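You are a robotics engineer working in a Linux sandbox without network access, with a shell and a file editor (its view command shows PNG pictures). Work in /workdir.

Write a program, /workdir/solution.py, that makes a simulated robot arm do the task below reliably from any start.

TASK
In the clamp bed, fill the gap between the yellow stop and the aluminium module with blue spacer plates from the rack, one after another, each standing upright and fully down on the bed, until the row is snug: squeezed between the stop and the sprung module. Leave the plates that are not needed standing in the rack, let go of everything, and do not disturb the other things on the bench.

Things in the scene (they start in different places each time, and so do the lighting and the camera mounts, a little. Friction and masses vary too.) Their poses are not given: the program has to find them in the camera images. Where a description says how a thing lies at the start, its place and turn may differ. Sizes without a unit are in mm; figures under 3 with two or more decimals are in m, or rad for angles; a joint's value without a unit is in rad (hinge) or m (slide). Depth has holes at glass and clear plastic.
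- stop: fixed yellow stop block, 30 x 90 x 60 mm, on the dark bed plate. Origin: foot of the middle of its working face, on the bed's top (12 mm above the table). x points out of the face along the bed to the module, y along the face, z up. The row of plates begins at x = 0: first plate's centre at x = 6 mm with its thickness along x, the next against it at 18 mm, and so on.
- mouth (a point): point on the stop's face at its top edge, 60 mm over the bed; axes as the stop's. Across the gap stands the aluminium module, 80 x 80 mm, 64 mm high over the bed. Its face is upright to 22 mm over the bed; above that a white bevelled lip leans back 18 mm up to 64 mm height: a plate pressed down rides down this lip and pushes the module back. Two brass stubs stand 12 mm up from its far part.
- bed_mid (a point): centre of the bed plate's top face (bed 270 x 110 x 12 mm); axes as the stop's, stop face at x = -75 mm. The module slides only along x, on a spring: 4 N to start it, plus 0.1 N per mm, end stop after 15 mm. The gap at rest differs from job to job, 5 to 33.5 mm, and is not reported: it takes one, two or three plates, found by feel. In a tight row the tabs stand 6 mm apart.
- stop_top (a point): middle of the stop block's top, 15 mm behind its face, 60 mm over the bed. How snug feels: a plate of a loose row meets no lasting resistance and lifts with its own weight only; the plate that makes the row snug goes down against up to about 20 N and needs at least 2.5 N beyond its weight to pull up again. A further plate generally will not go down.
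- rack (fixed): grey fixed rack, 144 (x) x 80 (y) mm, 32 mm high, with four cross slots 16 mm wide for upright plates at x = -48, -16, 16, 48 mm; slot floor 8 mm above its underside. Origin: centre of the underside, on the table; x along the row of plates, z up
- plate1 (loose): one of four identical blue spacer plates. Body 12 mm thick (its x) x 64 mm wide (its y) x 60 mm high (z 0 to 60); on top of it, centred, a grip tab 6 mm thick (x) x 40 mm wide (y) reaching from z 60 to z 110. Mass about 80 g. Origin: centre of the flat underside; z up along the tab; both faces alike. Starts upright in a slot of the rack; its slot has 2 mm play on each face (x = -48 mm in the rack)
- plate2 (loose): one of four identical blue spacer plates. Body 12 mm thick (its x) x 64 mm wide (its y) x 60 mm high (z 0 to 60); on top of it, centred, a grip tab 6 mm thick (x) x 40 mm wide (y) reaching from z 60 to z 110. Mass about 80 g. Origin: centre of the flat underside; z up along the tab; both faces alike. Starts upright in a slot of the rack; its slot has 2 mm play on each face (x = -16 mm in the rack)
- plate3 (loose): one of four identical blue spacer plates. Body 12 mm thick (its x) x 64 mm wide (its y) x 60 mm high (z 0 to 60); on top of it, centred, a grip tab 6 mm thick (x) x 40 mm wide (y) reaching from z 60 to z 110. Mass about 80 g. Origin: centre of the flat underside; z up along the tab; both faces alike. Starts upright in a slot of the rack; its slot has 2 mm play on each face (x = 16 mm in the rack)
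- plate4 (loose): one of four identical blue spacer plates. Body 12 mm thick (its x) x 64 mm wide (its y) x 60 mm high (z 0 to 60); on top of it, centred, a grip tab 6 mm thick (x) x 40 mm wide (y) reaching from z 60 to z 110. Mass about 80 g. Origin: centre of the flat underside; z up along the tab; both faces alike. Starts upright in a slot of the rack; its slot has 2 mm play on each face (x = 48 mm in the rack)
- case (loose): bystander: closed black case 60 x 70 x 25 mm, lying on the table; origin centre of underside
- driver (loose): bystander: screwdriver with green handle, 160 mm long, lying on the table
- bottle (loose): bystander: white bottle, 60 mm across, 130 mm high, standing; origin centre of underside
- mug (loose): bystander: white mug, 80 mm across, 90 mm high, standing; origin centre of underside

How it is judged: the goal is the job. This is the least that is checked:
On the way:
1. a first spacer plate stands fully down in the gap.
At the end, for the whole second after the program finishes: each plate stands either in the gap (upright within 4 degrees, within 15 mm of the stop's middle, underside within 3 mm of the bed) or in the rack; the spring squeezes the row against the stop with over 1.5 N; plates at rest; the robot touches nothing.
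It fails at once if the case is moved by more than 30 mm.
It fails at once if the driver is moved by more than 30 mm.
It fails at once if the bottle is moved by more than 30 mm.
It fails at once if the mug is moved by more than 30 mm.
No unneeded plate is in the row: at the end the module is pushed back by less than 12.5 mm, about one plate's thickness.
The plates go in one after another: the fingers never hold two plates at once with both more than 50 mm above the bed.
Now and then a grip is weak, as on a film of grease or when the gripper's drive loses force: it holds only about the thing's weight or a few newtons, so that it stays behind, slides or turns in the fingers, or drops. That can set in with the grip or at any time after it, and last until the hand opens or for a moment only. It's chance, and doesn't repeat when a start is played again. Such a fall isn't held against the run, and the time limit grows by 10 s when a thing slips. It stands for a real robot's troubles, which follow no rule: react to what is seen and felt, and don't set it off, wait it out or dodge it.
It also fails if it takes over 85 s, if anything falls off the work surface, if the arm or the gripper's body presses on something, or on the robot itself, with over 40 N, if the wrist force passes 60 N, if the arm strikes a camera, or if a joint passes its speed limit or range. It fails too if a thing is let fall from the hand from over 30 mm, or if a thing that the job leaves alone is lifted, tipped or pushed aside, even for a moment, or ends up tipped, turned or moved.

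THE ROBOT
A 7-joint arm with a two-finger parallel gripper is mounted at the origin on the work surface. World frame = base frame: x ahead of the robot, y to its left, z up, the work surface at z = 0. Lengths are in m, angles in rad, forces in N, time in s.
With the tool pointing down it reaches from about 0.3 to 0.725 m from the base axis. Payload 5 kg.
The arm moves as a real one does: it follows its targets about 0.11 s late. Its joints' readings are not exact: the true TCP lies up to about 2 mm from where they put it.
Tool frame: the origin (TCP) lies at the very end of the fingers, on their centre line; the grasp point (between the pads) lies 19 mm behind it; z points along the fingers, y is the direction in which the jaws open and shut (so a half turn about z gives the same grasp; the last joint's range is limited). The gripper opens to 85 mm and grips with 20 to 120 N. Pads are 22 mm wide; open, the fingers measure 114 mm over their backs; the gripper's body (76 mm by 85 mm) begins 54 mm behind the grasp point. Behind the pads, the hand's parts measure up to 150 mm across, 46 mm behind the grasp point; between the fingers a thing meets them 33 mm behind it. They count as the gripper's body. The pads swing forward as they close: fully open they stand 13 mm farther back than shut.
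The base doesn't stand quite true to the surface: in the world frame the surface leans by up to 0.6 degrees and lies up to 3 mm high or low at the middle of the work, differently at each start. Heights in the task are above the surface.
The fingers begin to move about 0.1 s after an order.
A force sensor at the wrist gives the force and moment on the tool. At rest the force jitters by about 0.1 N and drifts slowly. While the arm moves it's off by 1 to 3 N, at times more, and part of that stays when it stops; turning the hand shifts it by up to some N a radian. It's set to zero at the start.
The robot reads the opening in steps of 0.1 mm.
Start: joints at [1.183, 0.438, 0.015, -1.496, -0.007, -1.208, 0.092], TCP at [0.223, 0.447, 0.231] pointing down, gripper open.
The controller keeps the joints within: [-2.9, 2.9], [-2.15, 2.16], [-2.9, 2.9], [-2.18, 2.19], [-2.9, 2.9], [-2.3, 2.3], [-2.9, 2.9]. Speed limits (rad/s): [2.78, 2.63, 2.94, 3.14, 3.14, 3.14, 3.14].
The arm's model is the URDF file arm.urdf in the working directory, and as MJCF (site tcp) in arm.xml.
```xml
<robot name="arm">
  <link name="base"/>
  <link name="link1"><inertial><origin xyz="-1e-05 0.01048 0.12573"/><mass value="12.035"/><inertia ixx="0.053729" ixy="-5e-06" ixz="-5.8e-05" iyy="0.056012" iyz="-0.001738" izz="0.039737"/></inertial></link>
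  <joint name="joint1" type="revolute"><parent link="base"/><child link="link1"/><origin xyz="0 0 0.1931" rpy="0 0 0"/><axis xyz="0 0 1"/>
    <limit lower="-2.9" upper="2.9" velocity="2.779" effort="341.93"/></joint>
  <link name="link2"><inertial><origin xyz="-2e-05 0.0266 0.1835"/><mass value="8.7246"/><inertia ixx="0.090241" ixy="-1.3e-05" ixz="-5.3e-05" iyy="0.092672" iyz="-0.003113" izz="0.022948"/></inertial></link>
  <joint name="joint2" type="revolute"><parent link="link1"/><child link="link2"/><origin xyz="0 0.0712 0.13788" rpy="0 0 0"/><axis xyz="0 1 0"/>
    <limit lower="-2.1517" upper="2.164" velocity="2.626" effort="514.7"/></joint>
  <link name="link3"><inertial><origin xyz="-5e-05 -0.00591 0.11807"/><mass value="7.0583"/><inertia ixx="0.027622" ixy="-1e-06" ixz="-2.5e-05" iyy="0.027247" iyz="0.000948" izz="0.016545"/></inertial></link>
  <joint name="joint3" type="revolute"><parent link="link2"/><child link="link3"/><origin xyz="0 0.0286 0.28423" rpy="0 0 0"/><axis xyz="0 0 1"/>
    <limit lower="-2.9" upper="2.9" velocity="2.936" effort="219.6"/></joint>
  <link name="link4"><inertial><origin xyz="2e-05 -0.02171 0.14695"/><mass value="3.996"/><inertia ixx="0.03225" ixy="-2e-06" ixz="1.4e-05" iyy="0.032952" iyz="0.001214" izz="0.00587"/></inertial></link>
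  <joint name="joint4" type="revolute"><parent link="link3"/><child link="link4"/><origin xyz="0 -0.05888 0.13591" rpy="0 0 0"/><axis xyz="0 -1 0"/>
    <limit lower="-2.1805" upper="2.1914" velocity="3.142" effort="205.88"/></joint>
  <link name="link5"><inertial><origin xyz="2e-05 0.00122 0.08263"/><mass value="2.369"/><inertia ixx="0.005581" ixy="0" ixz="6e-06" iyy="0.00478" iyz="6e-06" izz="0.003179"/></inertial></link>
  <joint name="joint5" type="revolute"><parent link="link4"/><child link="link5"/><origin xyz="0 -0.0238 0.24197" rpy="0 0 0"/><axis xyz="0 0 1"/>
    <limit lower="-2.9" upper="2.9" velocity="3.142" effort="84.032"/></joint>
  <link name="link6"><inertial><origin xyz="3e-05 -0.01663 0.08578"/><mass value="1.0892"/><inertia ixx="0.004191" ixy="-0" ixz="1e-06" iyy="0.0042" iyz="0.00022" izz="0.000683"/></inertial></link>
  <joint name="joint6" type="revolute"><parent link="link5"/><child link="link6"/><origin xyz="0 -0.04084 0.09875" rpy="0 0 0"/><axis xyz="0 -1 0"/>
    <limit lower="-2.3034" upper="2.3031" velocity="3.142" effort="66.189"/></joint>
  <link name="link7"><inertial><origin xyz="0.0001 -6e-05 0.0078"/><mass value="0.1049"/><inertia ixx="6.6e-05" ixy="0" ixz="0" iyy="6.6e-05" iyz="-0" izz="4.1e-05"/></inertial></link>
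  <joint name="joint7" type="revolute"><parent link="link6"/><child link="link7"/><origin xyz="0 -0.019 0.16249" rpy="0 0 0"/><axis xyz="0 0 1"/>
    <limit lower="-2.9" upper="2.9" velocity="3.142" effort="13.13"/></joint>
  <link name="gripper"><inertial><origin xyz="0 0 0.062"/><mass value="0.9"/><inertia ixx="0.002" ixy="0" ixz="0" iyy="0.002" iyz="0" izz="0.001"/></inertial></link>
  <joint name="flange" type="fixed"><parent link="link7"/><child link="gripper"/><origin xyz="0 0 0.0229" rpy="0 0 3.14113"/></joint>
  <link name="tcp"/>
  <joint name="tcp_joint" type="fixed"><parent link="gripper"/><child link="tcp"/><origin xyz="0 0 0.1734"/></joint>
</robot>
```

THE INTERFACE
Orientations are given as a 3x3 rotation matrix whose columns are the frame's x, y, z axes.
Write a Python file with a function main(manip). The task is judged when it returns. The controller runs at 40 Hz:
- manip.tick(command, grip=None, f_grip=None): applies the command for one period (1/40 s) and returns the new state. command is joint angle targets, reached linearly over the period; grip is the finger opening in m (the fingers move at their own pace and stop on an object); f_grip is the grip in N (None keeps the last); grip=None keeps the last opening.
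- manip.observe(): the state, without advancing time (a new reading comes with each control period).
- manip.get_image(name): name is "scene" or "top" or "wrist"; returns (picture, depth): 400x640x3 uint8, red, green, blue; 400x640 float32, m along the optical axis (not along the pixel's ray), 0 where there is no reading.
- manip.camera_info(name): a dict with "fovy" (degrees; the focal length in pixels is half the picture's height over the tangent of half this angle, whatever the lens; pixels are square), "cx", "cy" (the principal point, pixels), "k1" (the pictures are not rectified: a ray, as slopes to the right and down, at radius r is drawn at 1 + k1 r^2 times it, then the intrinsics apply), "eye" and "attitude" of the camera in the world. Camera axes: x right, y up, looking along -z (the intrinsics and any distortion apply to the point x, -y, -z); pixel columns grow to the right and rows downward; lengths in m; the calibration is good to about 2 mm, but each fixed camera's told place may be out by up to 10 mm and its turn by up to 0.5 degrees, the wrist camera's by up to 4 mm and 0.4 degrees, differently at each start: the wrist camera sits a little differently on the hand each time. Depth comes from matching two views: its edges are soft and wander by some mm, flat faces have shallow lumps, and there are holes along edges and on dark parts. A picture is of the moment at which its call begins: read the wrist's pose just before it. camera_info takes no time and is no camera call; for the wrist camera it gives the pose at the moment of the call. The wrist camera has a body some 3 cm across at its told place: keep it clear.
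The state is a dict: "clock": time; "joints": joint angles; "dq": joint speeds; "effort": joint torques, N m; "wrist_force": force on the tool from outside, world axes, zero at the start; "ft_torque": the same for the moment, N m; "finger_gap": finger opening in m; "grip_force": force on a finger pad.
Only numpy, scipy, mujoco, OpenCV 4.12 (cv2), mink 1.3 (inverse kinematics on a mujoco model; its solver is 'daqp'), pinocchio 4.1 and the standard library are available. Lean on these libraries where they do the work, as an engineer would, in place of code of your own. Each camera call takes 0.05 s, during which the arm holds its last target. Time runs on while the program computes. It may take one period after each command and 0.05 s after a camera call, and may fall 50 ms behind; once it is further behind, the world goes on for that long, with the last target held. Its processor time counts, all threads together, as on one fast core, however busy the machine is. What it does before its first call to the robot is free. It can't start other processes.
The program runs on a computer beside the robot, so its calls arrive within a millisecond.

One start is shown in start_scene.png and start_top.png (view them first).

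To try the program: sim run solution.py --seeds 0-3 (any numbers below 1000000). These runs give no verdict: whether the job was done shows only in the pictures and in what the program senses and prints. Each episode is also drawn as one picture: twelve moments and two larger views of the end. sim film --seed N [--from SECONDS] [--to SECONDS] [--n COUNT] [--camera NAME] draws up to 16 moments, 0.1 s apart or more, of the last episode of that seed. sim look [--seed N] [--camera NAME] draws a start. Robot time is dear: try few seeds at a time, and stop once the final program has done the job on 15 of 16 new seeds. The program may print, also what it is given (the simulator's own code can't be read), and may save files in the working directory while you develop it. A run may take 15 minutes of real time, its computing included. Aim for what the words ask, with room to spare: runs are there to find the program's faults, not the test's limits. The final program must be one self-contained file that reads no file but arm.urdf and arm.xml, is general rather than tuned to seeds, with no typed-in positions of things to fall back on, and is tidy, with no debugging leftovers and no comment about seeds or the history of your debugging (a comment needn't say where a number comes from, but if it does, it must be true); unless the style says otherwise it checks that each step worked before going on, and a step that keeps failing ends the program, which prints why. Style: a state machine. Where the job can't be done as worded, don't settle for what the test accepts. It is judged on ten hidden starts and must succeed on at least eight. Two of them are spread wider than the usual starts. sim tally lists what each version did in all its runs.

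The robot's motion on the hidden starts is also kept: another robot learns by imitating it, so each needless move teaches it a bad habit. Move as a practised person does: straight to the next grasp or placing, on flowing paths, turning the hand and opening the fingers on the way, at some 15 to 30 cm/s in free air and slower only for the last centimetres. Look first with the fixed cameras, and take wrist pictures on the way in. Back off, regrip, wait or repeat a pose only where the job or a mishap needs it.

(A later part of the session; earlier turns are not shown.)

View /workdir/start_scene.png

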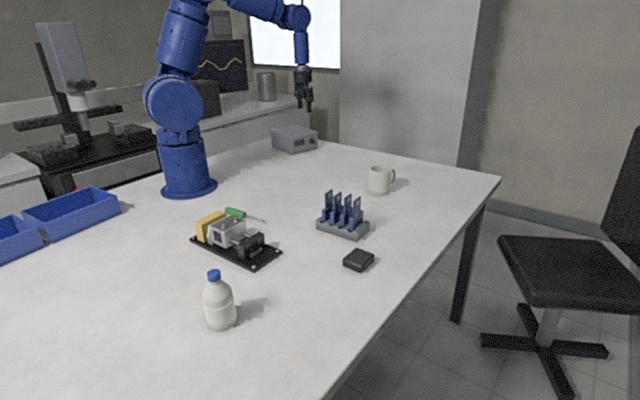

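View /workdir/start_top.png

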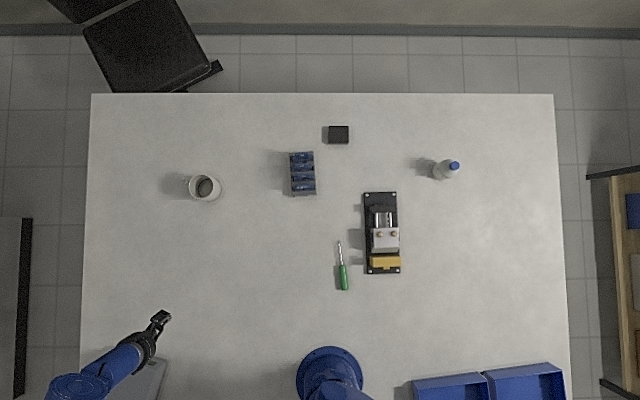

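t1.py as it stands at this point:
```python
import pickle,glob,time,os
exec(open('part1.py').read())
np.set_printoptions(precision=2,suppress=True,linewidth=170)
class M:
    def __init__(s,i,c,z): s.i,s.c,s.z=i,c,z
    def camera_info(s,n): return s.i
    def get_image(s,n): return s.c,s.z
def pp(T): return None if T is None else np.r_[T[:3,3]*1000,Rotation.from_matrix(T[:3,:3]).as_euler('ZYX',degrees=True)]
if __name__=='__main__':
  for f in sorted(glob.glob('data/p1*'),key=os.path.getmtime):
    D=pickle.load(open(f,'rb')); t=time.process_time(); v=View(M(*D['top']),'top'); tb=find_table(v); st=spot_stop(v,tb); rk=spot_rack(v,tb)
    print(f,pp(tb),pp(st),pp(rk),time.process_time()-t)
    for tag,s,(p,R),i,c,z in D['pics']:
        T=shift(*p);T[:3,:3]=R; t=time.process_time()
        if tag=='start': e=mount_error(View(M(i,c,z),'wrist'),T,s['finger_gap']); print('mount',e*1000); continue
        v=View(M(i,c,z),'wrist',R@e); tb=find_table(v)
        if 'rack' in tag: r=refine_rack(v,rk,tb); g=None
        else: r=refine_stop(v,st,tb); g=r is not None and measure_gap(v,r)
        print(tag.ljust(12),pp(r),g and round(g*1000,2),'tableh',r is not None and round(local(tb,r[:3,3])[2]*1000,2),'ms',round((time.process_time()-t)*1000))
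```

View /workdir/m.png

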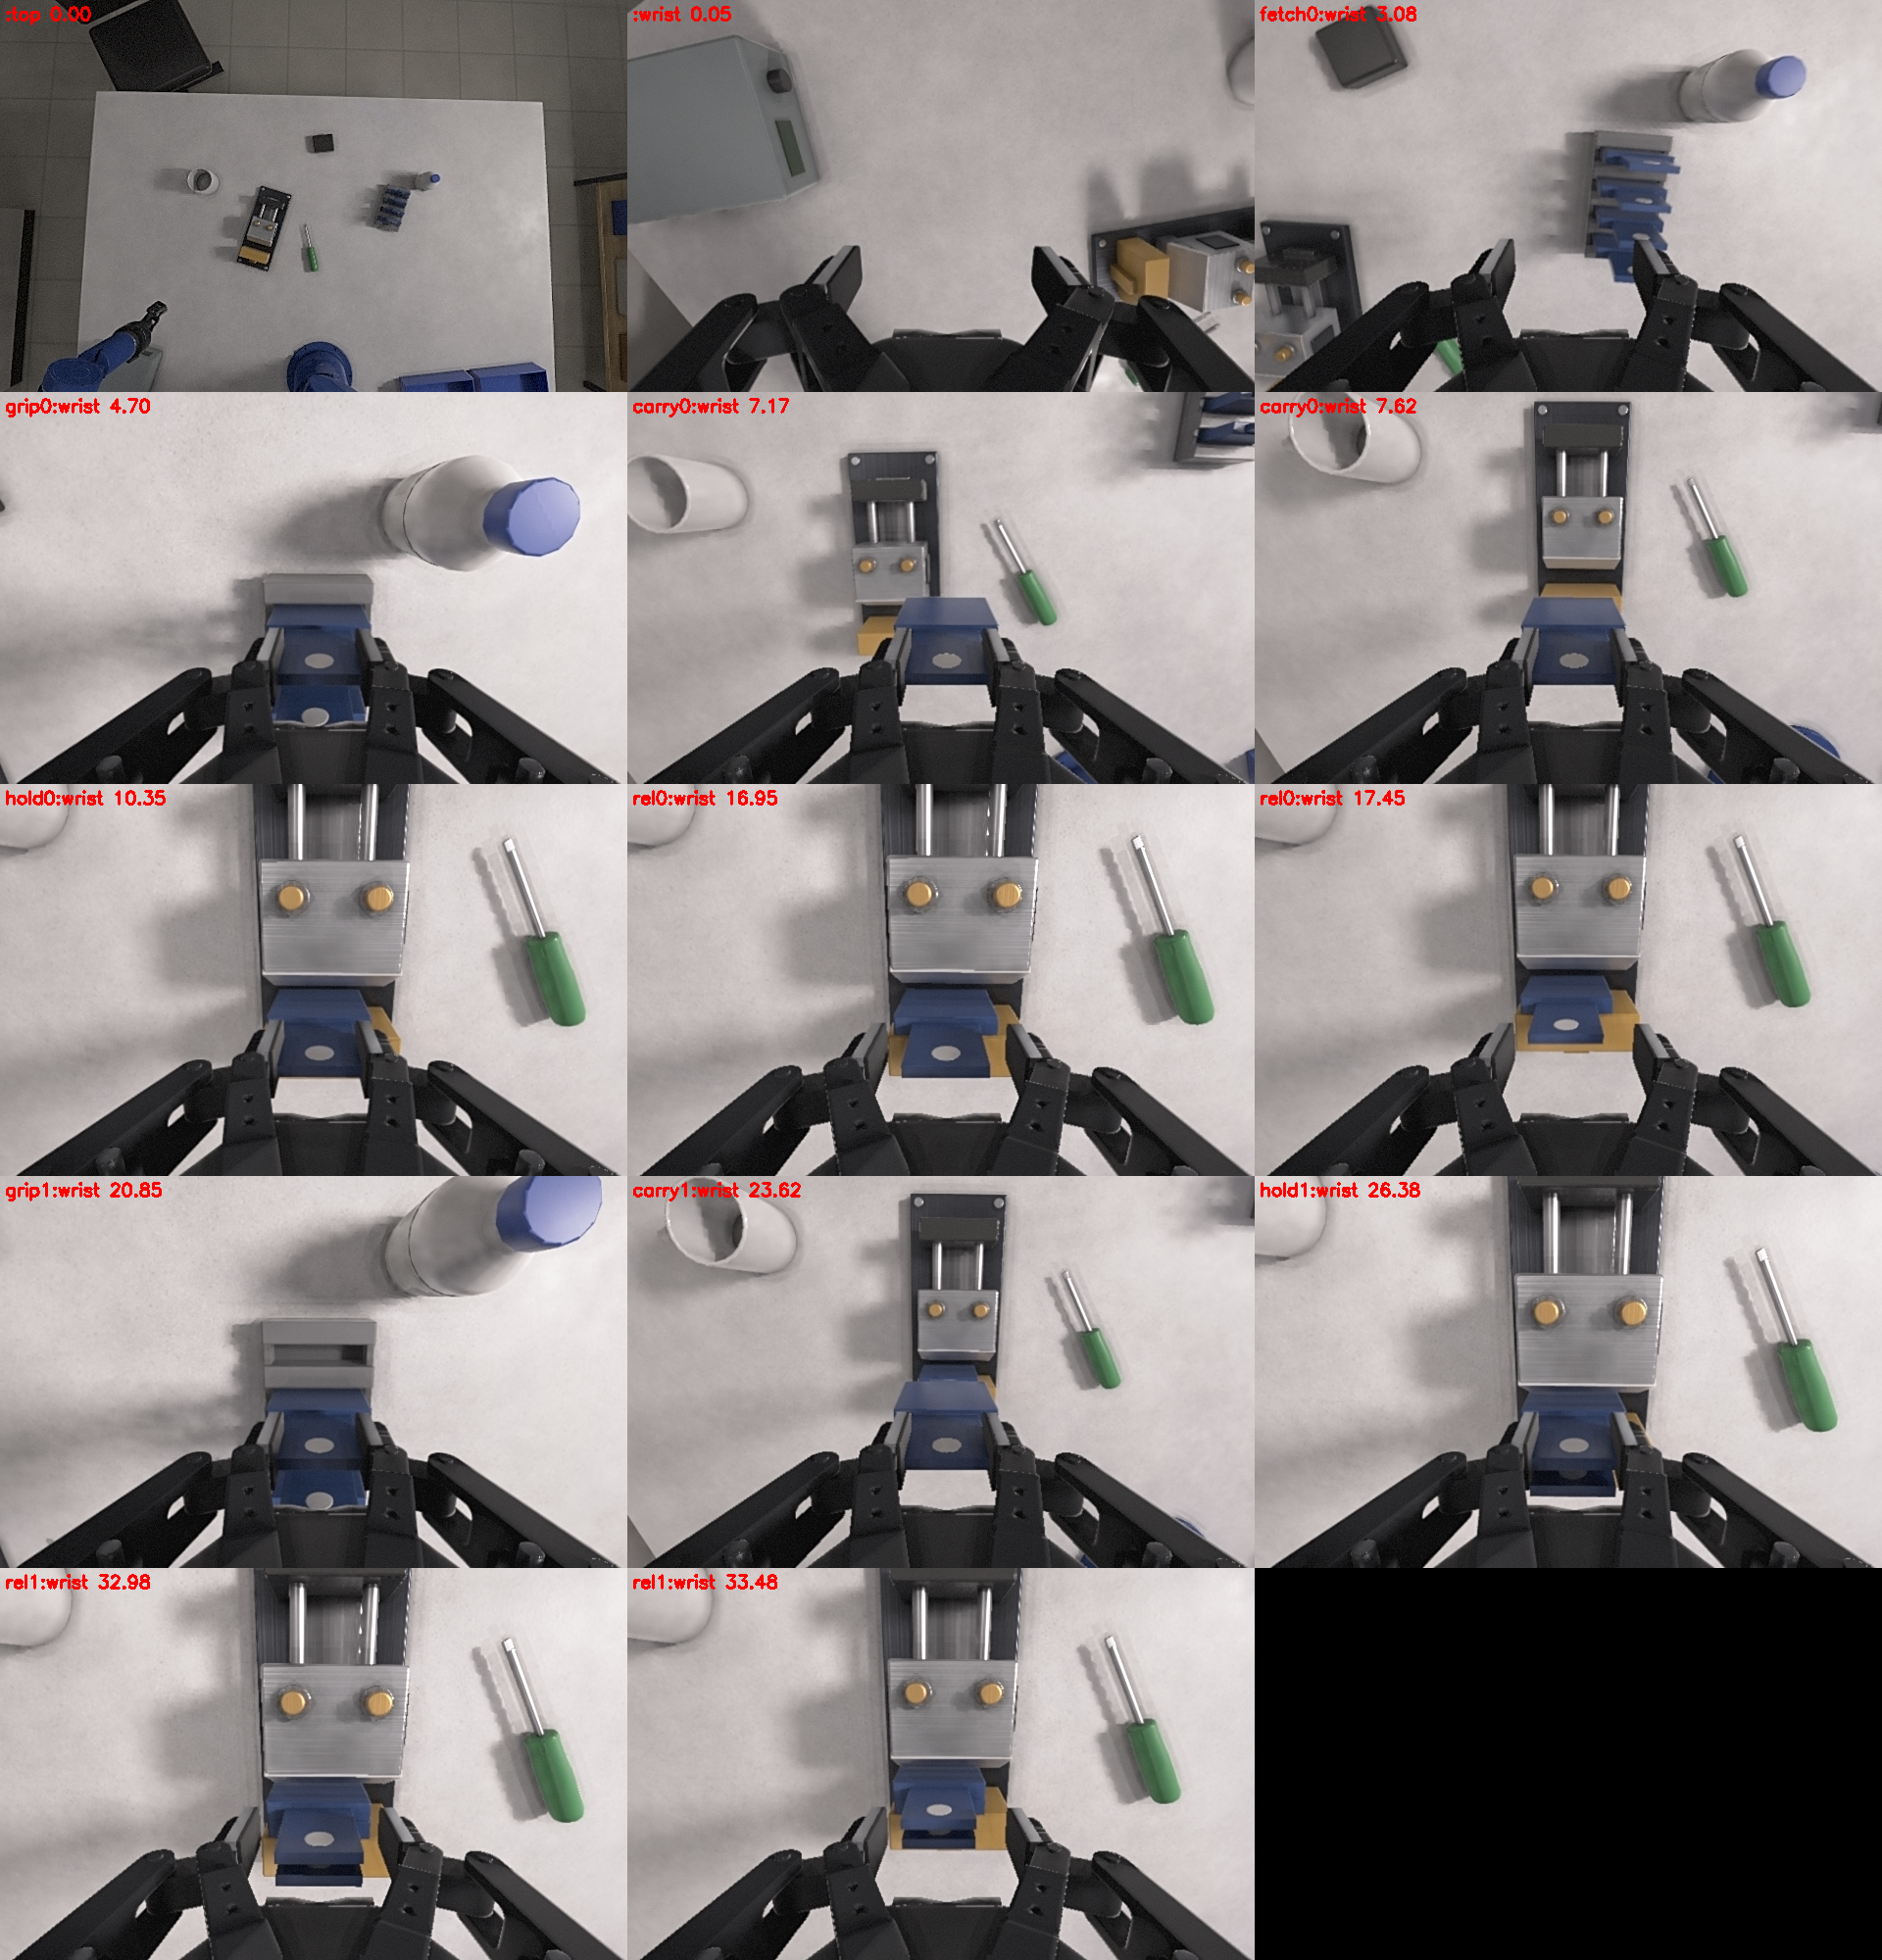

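```bash
cd /workdir; cat > t3.py <<'E'
from t1 import *
import sys
D=pickle.load(open(sys.argv[1],'rb'))
m=mujoco.MjModel.from_xml_path('arm.xml');d=mujoco.MjData(m)
def fk(q):
    d.qpos[:]=q;mujoco.mj_kinematics(m,d);T=shift(*d.site_xpos[0]);T[:3,:3]=d.site_xmat[0].reshape(3,3);return T
S=D['stops'][0]; G=shift(x=.005,z=.08)@DOWN
for tag,s,_,i,c,z in D['pics'][3:]:
    T=fk(s['joints']); v=View(M(i,c,z),'wrist',T[:3,:3]@D['mount'])
    P=v.points(every=2); g=T@inv(G); near=P[distance_to(PLATE,g,P)<.004]; L=local(T,near); near=near[(abs(L[:,1])<.017)|(L[:,2]>.005)]
    pl,sh=fit_boxes(PLATE,g,near,v.eye)
    print(tag.ljust(14),'inhand',pp(inv(g)@pl),round(sh,2),'instop',pp(inv(S)@pl))
    if 'grip' in tag: continue
    L=local(S,v.points(v.yellow)); st=L[(L[:,2]>.074)&(L[:,0]>.05)]
    st=[np.round(st[k].mean(0)*1000,2) for k in (st[:,1]>0,st[:,1]<0) if k.any()]
    r=refine_stop(v,S,find_table(v))
    A=local(S,P); f=A[(A[:,2]>.003)&(A[:,2]<.055)&(abs(A[:,1])<.028)&(A[:,0]<.03)&(A[:,0]>-.005)][:,0]
    print('      gap',measure_gap(v,S),'stubs',*st,'stop',None if r is None else pp(inv(S)@r),'face',len(f) and np.percentile(f,[25,50,75])*1000)
Q=np.array([l[1] for l in D['log']]);J=np.array([l[3]['joints'] for l in D['log']]);t=np.array([l[3]['clock'] for l in D['log']])
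im=np.full((1400,1800,3),255,'u1')
for j in range(7):
    e=J[:,j]-np.interp(t-.1,t,Q[:,j]); vq=np.gradient(Q[:,j],t)
    cv2.line(im,(0,100+200*j),(1800,100+200*j),(200,200,200))
    for y,col in ((e*10000,(0,0,255)),(vq*150,(255,0,0))): cv2.polylines(im,[np.c_[t*72,100+200*j-y].astype('i4')],False,col)
cv2.imwrite('m.png',im)
for tag,q,g,s in D['log']:
    if tag=='carry0' and s['clock']<5.5: print(round(s['clock'],2),pp(fk(q))[:3],pp(fk(s['joints']))[:3],s['wrist_force'],s['ft_torque'])
E
python t3.py data/p2_4920085.pk
```

View /workdir/m.png

```text
grip0:wrist    inhand [ 0.43  0.12 -0.33 -0.37  0.23  0.19] 0.97 instop [ 311.31 -404.73   -5.57   -2.04    0.35    0.32]
carry0:wrist   inhand [ 0.53  0.28 -0.47 -0.66  0.2   0.18] 1.0 instop [ 63.96 -71.02 150.42  -1.99   0.29   0.51]
      gap 0.023591740382178095 stubs [84.28 12.36 76.09] [ 82.17 -32.82 108.08] stop [ 0.  0.  0.  0.  0. -0.] face [-0.31 -0.13  0.13]
carry0:wrist   inhand [ 0.42  0.32 -0.56 -0.53  0.27  0.02] 1.0 instop [ 14.8   -0.17 134.86  -0.65  -0.14   0.81]
      gap 0.022868230803113135 stubs [84.03 13.63 76.24] [ 83.41 -30.02  76.23] stop None face [-0.23  0.06  0.49]
hold0:wrist    inhand [ 0.02  0.08 -0.38 -0.41  0.55  0.34] 0.99 instop [ 8.25  0.37 -0.2  -0.43  0.46  0.39]
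      gap 0.02367935902456411 stubs [84.38 14.11 75.87] [ 84.1  -29.05  76.  ] stop None face [14.26 14.52 14.8 ]
rel0:wrist     inhand [ 0.64 -0.38  0.17 -0.39  0.15 -0.19] 0.95 instop [ 7.01  0.23  0.   -0.35  0.15 -0.14]
      gap 0.02364275728242178 stubs [84.44 14.25 75.83] [ 84.01 -29.12  75.95] stop [ 1.15 -8.51 -0.03 -2.    0.   -0.03] face [12.86 13.07 13.32]
rel0:wrist     inhand [ 2.44  2.99  3.18 -0.12 -0.65 -0.41] 0.69 instop [ 4.07 -1.38 28.93 -0.11 -0.04 -1.04]
      gap 0.0234710427891614 stubs [84.4  14.02 75.97] [ 83.89 -29.34  76.05] stop [ 1.   -7.5   0.08 -1.58 -0.03 -0.03] face [12.76 12.99 13.19]
grip1:wrist    inhand [ 0.46  0.4   0.04 -0.43  0.21  0.3 ] 0.97 instop [ 279.37 -403.02   -5.58   -2.09    0.36    0.43]
carry1:wrist   inhand [ 0.5   0.59  0.07 -0.56  0.22  0.62] 1.0 instop [ 23.94   2.83 135.12  -0.21  -0.14   1.27]
      gap 0.022863873036173238 stubs [84.4  13.37 76.16] [ 83.6  -29.54  76.45] stop None face [12.31 12.66 13.01]
hold1:wrist    inhand [-1.51 -0.39  0.18 -0.42  1.4  -0.09] 0.99 instop [18.78 -0.    0.02 -0.43  1.3  -0.03]
      gap 0.02493465965698484 stubs [85.41 14.18 75.9 ] [ 85.17 -29.22  76.02] stop None face [25.43 25.7  26.  ]
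rel1:wrist     inhand [-0.31  1.52  0.7  -0.76  0.3   0.64] 0.99 instop [18.39  2.39  0.34 -0.72  0.26  0.72]
      gap 0.023976821202844792 stubs [84.55 14.2  75.93] [ 84.31 -29.08  76.04] stop [ 1.12 -4.99 -0.01 -1.34 -0.01 -0.02] face [24.33 24.61 24.92]
rel1:wrist     inhand [ 1.2   6.44  4.88 -0.3   0.32  2.97] 0.54 instop [14.91  2.23 30.48 -0.31  0.93  2.37]
      gap 0.02383150748389999 stubs [84.53 14.19 76.  ] [ 84.32 -29.38  76.09] stop [ 0.83 -7.15  0.06 -1.24 -0.01 -0.02] face [24.24 24.54 24.89]
4.78 [ 601.77 -256.39   85.32] [ 601.53 -256.63   85.24] [ 0.57  2.49 22.39] [ 0.44  0.1  -0.  ]
4.8 [ 601.77 -256.39   85.46] [ 601.53 -256.63   85.23] [ 0.38  2.5  22.43] [ 0.45  0.1  -0.01]
4.83 [ 601.77 -256.39   85.85] [ 601.54 -256.62   85.24] [ 0.42  2.52 22.31] [ 0.45  0.11 -0.  ]
4.85 [ 601.77 -256.39   86.62] [ 601.53 -256.61   85.23] [ 0.48  2.5  22.34] [ 0.45  0.1  -0.01]
4.88 [ 601.77 -256.39   87.94] [ 601.53 -256.62   85.23] [ 0.48  2.4  22.38] [ 0.44  0.09 -0.01]
4.9 [ 601.77 -256.39   89.92] [ 601.54 -256.61   85.24] [ 0.35  2.53 22.34] [ 0.45  0.09 -0.  ]
4.92 [ 601.77 -256.39   92.64] [ 601.53 -256.62   85.23] [ 0.39  2.46 22.42] [ 0.45  0.09 -0.01]
4.95 [ 601.77 -256.39   96.15] [ 601.53 -256.61   85.23] [ 0.36  2.57 22.36] [0.45 0.11 0.  ]
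4.97 [ 601.77 -256.39  100.41] [ 601.52 -256.61   85.28] [ 0.46  1.29 13.71] [ 0.23  0.07 -0.  ]
5.0 [ 601.77 -256.39  105.34] [ 600.97 -256.4    85.52] [ 0.18 -0.32 -3.27] [ 0.01 -0.06  0.  ]
5.03 [ 601.77 -256.39  110.8 ] [ 599.76 -255.98   86.44] [-0.14 -0.35 -2.72] [-0.01 -0.06  0.  ]
5.05 [ 601.77 -256.39  116.65] [ 598.58 -255.52   88.16] [ 3.18 -1.66 -4.97] [-0.42 -1.27 -0.01]
5.08 [ 601.77 -256.39  122.75] [ 598.01 -255.32   91.03] [ 6.16 -2.29 -5.57] [-0.55 -1.68 -0.01]
5.1 [ 601.77 -256.39  128.96] [ 597.92 -255.27   94.94] [ 6.93 -3.4  -6.25] [-0.53 -1.67 -0.01]
5.12 [ 601.77 -256.39  135.19] [ 598.02 -255.31   99.85] [ 5.18 -3.57 -4.58] [-0.48 -1.49 -0.02]
5.15 [ 601.77 -256.39  141.43] [ 598.18 -255.36  105.51] [ 3.31 -2.96 -3.88] [-0.41 -1.29 -0.01]
5.17 [ 601.77 -256.39  147.67] [ 598.35 -255.42  111.77] [-0.14 -1.41 -1.82] [0.04 0.09 0.01]
5.2 [ 601.77 -256.39  153.91] [ 598.25 -255.39  118.33] [ 0.12 -0.82 -2.98] [-0.   -0.03 -0.  ]
5.22 [ 601.77 -256.39  160.15] [ 598.31 -255.39  125.13] [ 0.24 -0.29 -2.06] [ 0.01  0.   -0.  ]
5.25 [ 601.77 -256.39  166.38] [ 598.59 -255.5   132.  ] [ 0.94  0.42 -0.62] [ 0.   -0.01 -0.  ]
5.28 [ 601.77 -256.39  172.62] [ 598.92 -255.58  138.88] [ 0.76  0.21 -0.15] [-0.   -0.02 -0.01]
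5.3 [ 601.77 -256.39  178.86] [ 599.16 -255.77  145.72] [-0.68  0.23 -2.18] [ 0.01 -0.02  0.  ]
5.33 [ 601.77 -256.39  185.1 ] [ 599.3  -256.02  152.51] [ 0.57  0.11 -1.43] [-0.03 -0.   -0.  ]
5.35 [ 601.77 -256.39  191.33] [ 599.43 -256.14  159.15] [-0.4  -0.08 -1.56] [-0.02 -0.01 -0.01]
5.38 [ 601.76 -256.36  197.54] [ 599.6  -256.07  165.66] [-1.16  0.77 -1.59] [-0.02 -0.01 -0.01]
5.4 [ 601.71 -256.22  203.64] [ 599.83 -255.84  172.05] [-0.91  1.65 -0.55] [-0.01  0.    0.  ]
5.42 [ 601.56 -255.83  209.5 ] [ 600.06 -255.55  178.35] [-0.92  1.05 -0.49] [-0.   -0.01 -0.01]
5.45 [ 601.27 -255.04  214.99] [ 600.31 -255.21  184.53] [-0.97 -0.93 -0.92] [ 0.01 -0.01 -0.01]
5.47 [ 600.77 -253.71  219.94] [ 600.57 -254.87  190.59] [-0.26 -0.92 -0.91] [ 0.   -0.02 -0.01]
```

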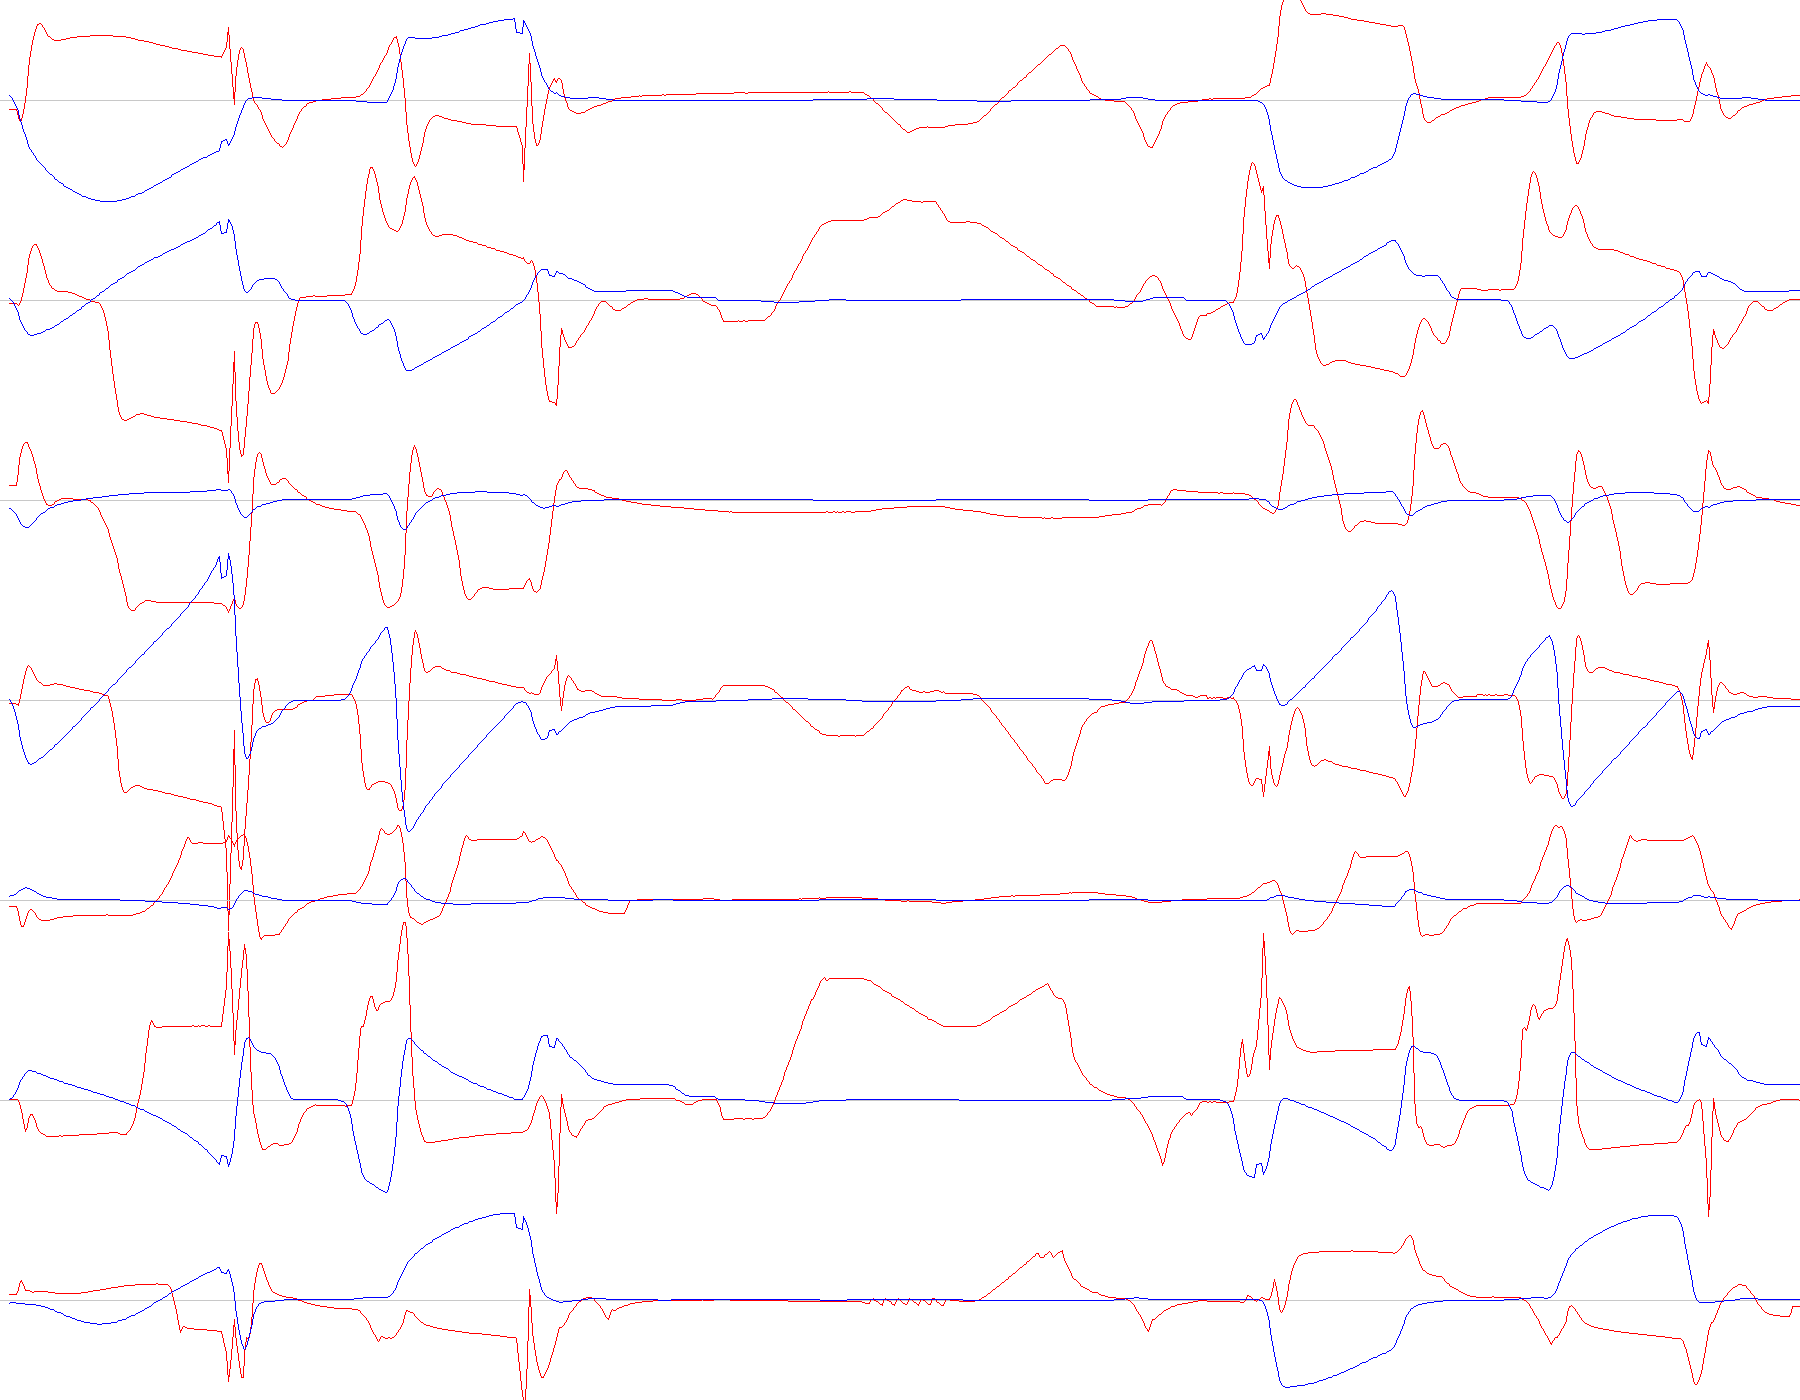

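```bash
cd /workdir; cat > t4.py <<'E'
from t1 import *
m=mujoco.MjModel.from_xml_path('arm.xml');d=mujoco.MjData(m)
def fk(q):
    d.qpos[:]=q;mujoco.mj_kinematics(m,d);T=shift(*d.site_xpos[0]);T[:3,:3]=d.site_xmat[0].reshape(3,3);return T
def stubs(v,S,mask,zl):
    L=local(S,v.points(mask)); st=L[(L[:,2]>zl)&(L[:,2]<.08)&(L[:,0]>.05)&(L[:,0]<.12)&(abs(L[:,1])<.045)]
    c=st[:,1].mean(); s=np.array([st[k].mean(0)*1000 for k in (st[:,1]>c,st[:,1]<c)]); return np.r_[s.mean(0)[:2],(s[0]-s[1])[:2],len(st)]
D=pickle.load(open('data/p2_4920085.pk','rb'));S=D['stops'][0]
for tag,s,_,i,c,z in D['pics'][4:]:
    if 'grip' in tag: continue
    T=fk(s['joints']); v=View(M(i,c,z),'wrist',T[:3,:3]@D['mount'])
    print(tag.ljust(13),stubs(v,S,v.yellow,.073),stubs(v,S,True,.073),stubs(v,S,True,.068),round(measure_gap(v,S)*1000,2))
for f in sorted(glob.glob('data/p1*'),key=os.path.getmtime):
    D=pickle.load(open(f,'rb')); v=View(M(*D['top']),'top'); tb=find_table(v); st=spot_stop(v,tb)
    for tag,s,(p,R),i,c,z in D['pics'][-3:]:
        v=View(M(i,c,z),'wrist'); S=refine_stop(v,st,find_table(v))
        print(tag.ljust(13),stubs(v,S,v.yellow,.073),stubs(v,S,True,.073),stubs(v,S,True,.068),round(measure_gap(v,S)*1000,2))
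C=[]
for f in sorted(glob.glob('data/p0*'),key=os.path.getmtime):
    D=pickle.load(open(f,'rb'));T=fk(D['s']['joints']); v=View(M(*D['wrist']),'wrist'); e=mount_error(v,T,.0854)
    L=local(T,v.points(v.depth<.18))+e; C.append(L)
    x,y,z=L.T; k=(abs(abs(y)-.0427)<.001)&(abs(x)<.006)&(z>-.035)
    ref=C[0]; tr=cKDTree(ref); sub=L[(L[:,2]>-.075)&(abs(L[:,1])<.07)][::5]
    dz=min(np.arange(-.007,.007,.0002),key=lambda q: tr.query(sub+[0,0,q],distance_upper_bound=.002)[0].clip(0,.0015).mean())
    print('icp dz',round(dz*1000,1),'tip',np.percentile(z[k],[50,90,98])*1000, 'tip+dz',np.percentile(z[k],[50,90,98])*1000+dz*1000)
E
python t4.py
```

```text
carry0:wrist  [ 83.92  -9.11   0.78  43.21 170.  ] [ 83.9   -9.7    0.55  44.1  197.  ] [ 84.18  -9.94   0.5   43.91 337.  ] 23.59
carry0:wrist  [ 83.69  -8.17   0.69  43.59 216.  ] [ 83.92  -8.78   0.51  43.05 264.  ] [ 83.82  -8.78   0.67  42.11 445.  ] 22.87
hold0:wrist   [ 84.22  -7.38   0.33  43.24 891.  ] [ 84.29  -7.62   0.25  43.22 952.  ] [  84.34   -7.59   -0.01   42.2  1437.  ] 23.68
rel0:wrist    [ 84.22  -7.38   0.44  43.33 926.  ] [ 84.31  -7.65   0.42  43.39 987.  ] [  84.33   -7.55    0.41   42.53 1514.  ] 23.64
rel0:wrist    [ 84.2   -7.63   0.43  43.47 663.  ] [ 84.24  -7.82   0.39  43.35 708.  ] [  84.16   -7.8     0.41   42.7  1147.  ] 23.47
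carry1:wrist  [ 83.97  -7.97   0.68  42.87 220.  ] [ 84.05  -8.37   1.06  42.88 248.  ] [ 84.05  -8.28   1.04  42.44 448.  ] 22.86
hold1:wrist   [ 85.3   -7.46   0.29  43.38 842.  ] [ 85.32  -7.77   0.27  43.21 909.  ] [  85.33   -7.54    0.32   42.19 1440.  ] 24.93
rel1:wrist    [ 84.49  -7.4    0.31  43.33 881.  ] [ 84.5   -7.61   0.27  43.14 937.  ] [  84.6    -7.35    0.14   42.34 1459.  ] 23.98
rel1:wrist    [ 84.45  -7.58   0.24  43.69 624.  ] [ 84.42  -7.83   0.33  43.41 683.  ] [  84.42   -7.73    0.36   42.71 1102.  ] 23.83
bed0.80       [ 91.62  -0.33  -0.17  43.49 185.  ] [ 91.92  -0.74  -0.07  43.68 234.  ] [ 92.11  -1.03   0.23  43.5  392.  ] 30.94
bedhi         [ 91.91   0.9    0.21  43.54 212.  ] [ 92.     0.79  -0.04  43.42 273.  ] [ 92.16   0.98  -0.19  43.35 432.  ] 31.22
bedlo         [ 91.57  -0.28  -0.08  43.52 362.  ] [ 91.85  -0.43  -0.21  43.14 429.  ] [ 91.77  -0.29   0.38  42.47 686.  ] 31.02
bed0.80       [ 66.14  -1.44  -0.2   43.47 132.  ] [ 66.49  -1.05  -0.33  44.29 239.  ] [ 66.48  -0.7   -0.04  44.23 393.  ] 5.33
bedhi         [ 65.95  -1.01  -0.41  43.44 127.  ] [ 65.82  -1.1   -0.2   43.04 252.  ] [ 65.93  -0.94  -0.07  42.85 400.  ] 4.99
bedlo         [ 66.23  -1.64   0.44  43.56 235.  ] [ 66.18  -1.7    0.22  42.68 369.  ] [ 66.46  -1.64  -0.02  42.81 616.  ] 5.04
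bed0.80       [ 83.81  -0.53  -0.34  43.47 201.  ] [ 83.77  -0.88   0.08  44.04 228.  ] [ 84.23  -1.23   0.33  43.97 376.  ] 23.26
bedhi         [ 84.25   1.31  -0.48  43.58 207.  ] [ 84.25   1.06  -0.79  43.36 227.  ] [ 84.13   1.15  -0.38  43.2  359.  ] 23.68
bedlo         [ 83.91   2.92  -0.    43.12 364.  ] [ 83.8    2.67   0.02  42.75 397.  ] [ 83.94   2.56   0.08  42.57 614.  ] 22.93
icp dz -0.0 tip [-26.6  -18.77 -16.81] tip+dz [-26.6  -18.77 -16.81]
icp dz 1.0 tip [-27.74 -19.98 -18.16] tip+dz [-26.74 -18.98 -17.16]
icp dz 2.2 tip [-26.83 -20.48 -18.78] tip+dz [-24.63 -18.28 -16.58]
icp dz 1.8 tip [-27.78 -20.7  -18.73] tip+dz [-25.98 -18.9  -16.93]
icp dz -1.2 tip [-26.76 -17.91 -16.05] tip+dz [-27.96 -19.11 -17.25]
icp dz -2.8 tip [-25.49 -16.22 -14.05] tip+dz [-28.29 -19.02 -16.85]
```

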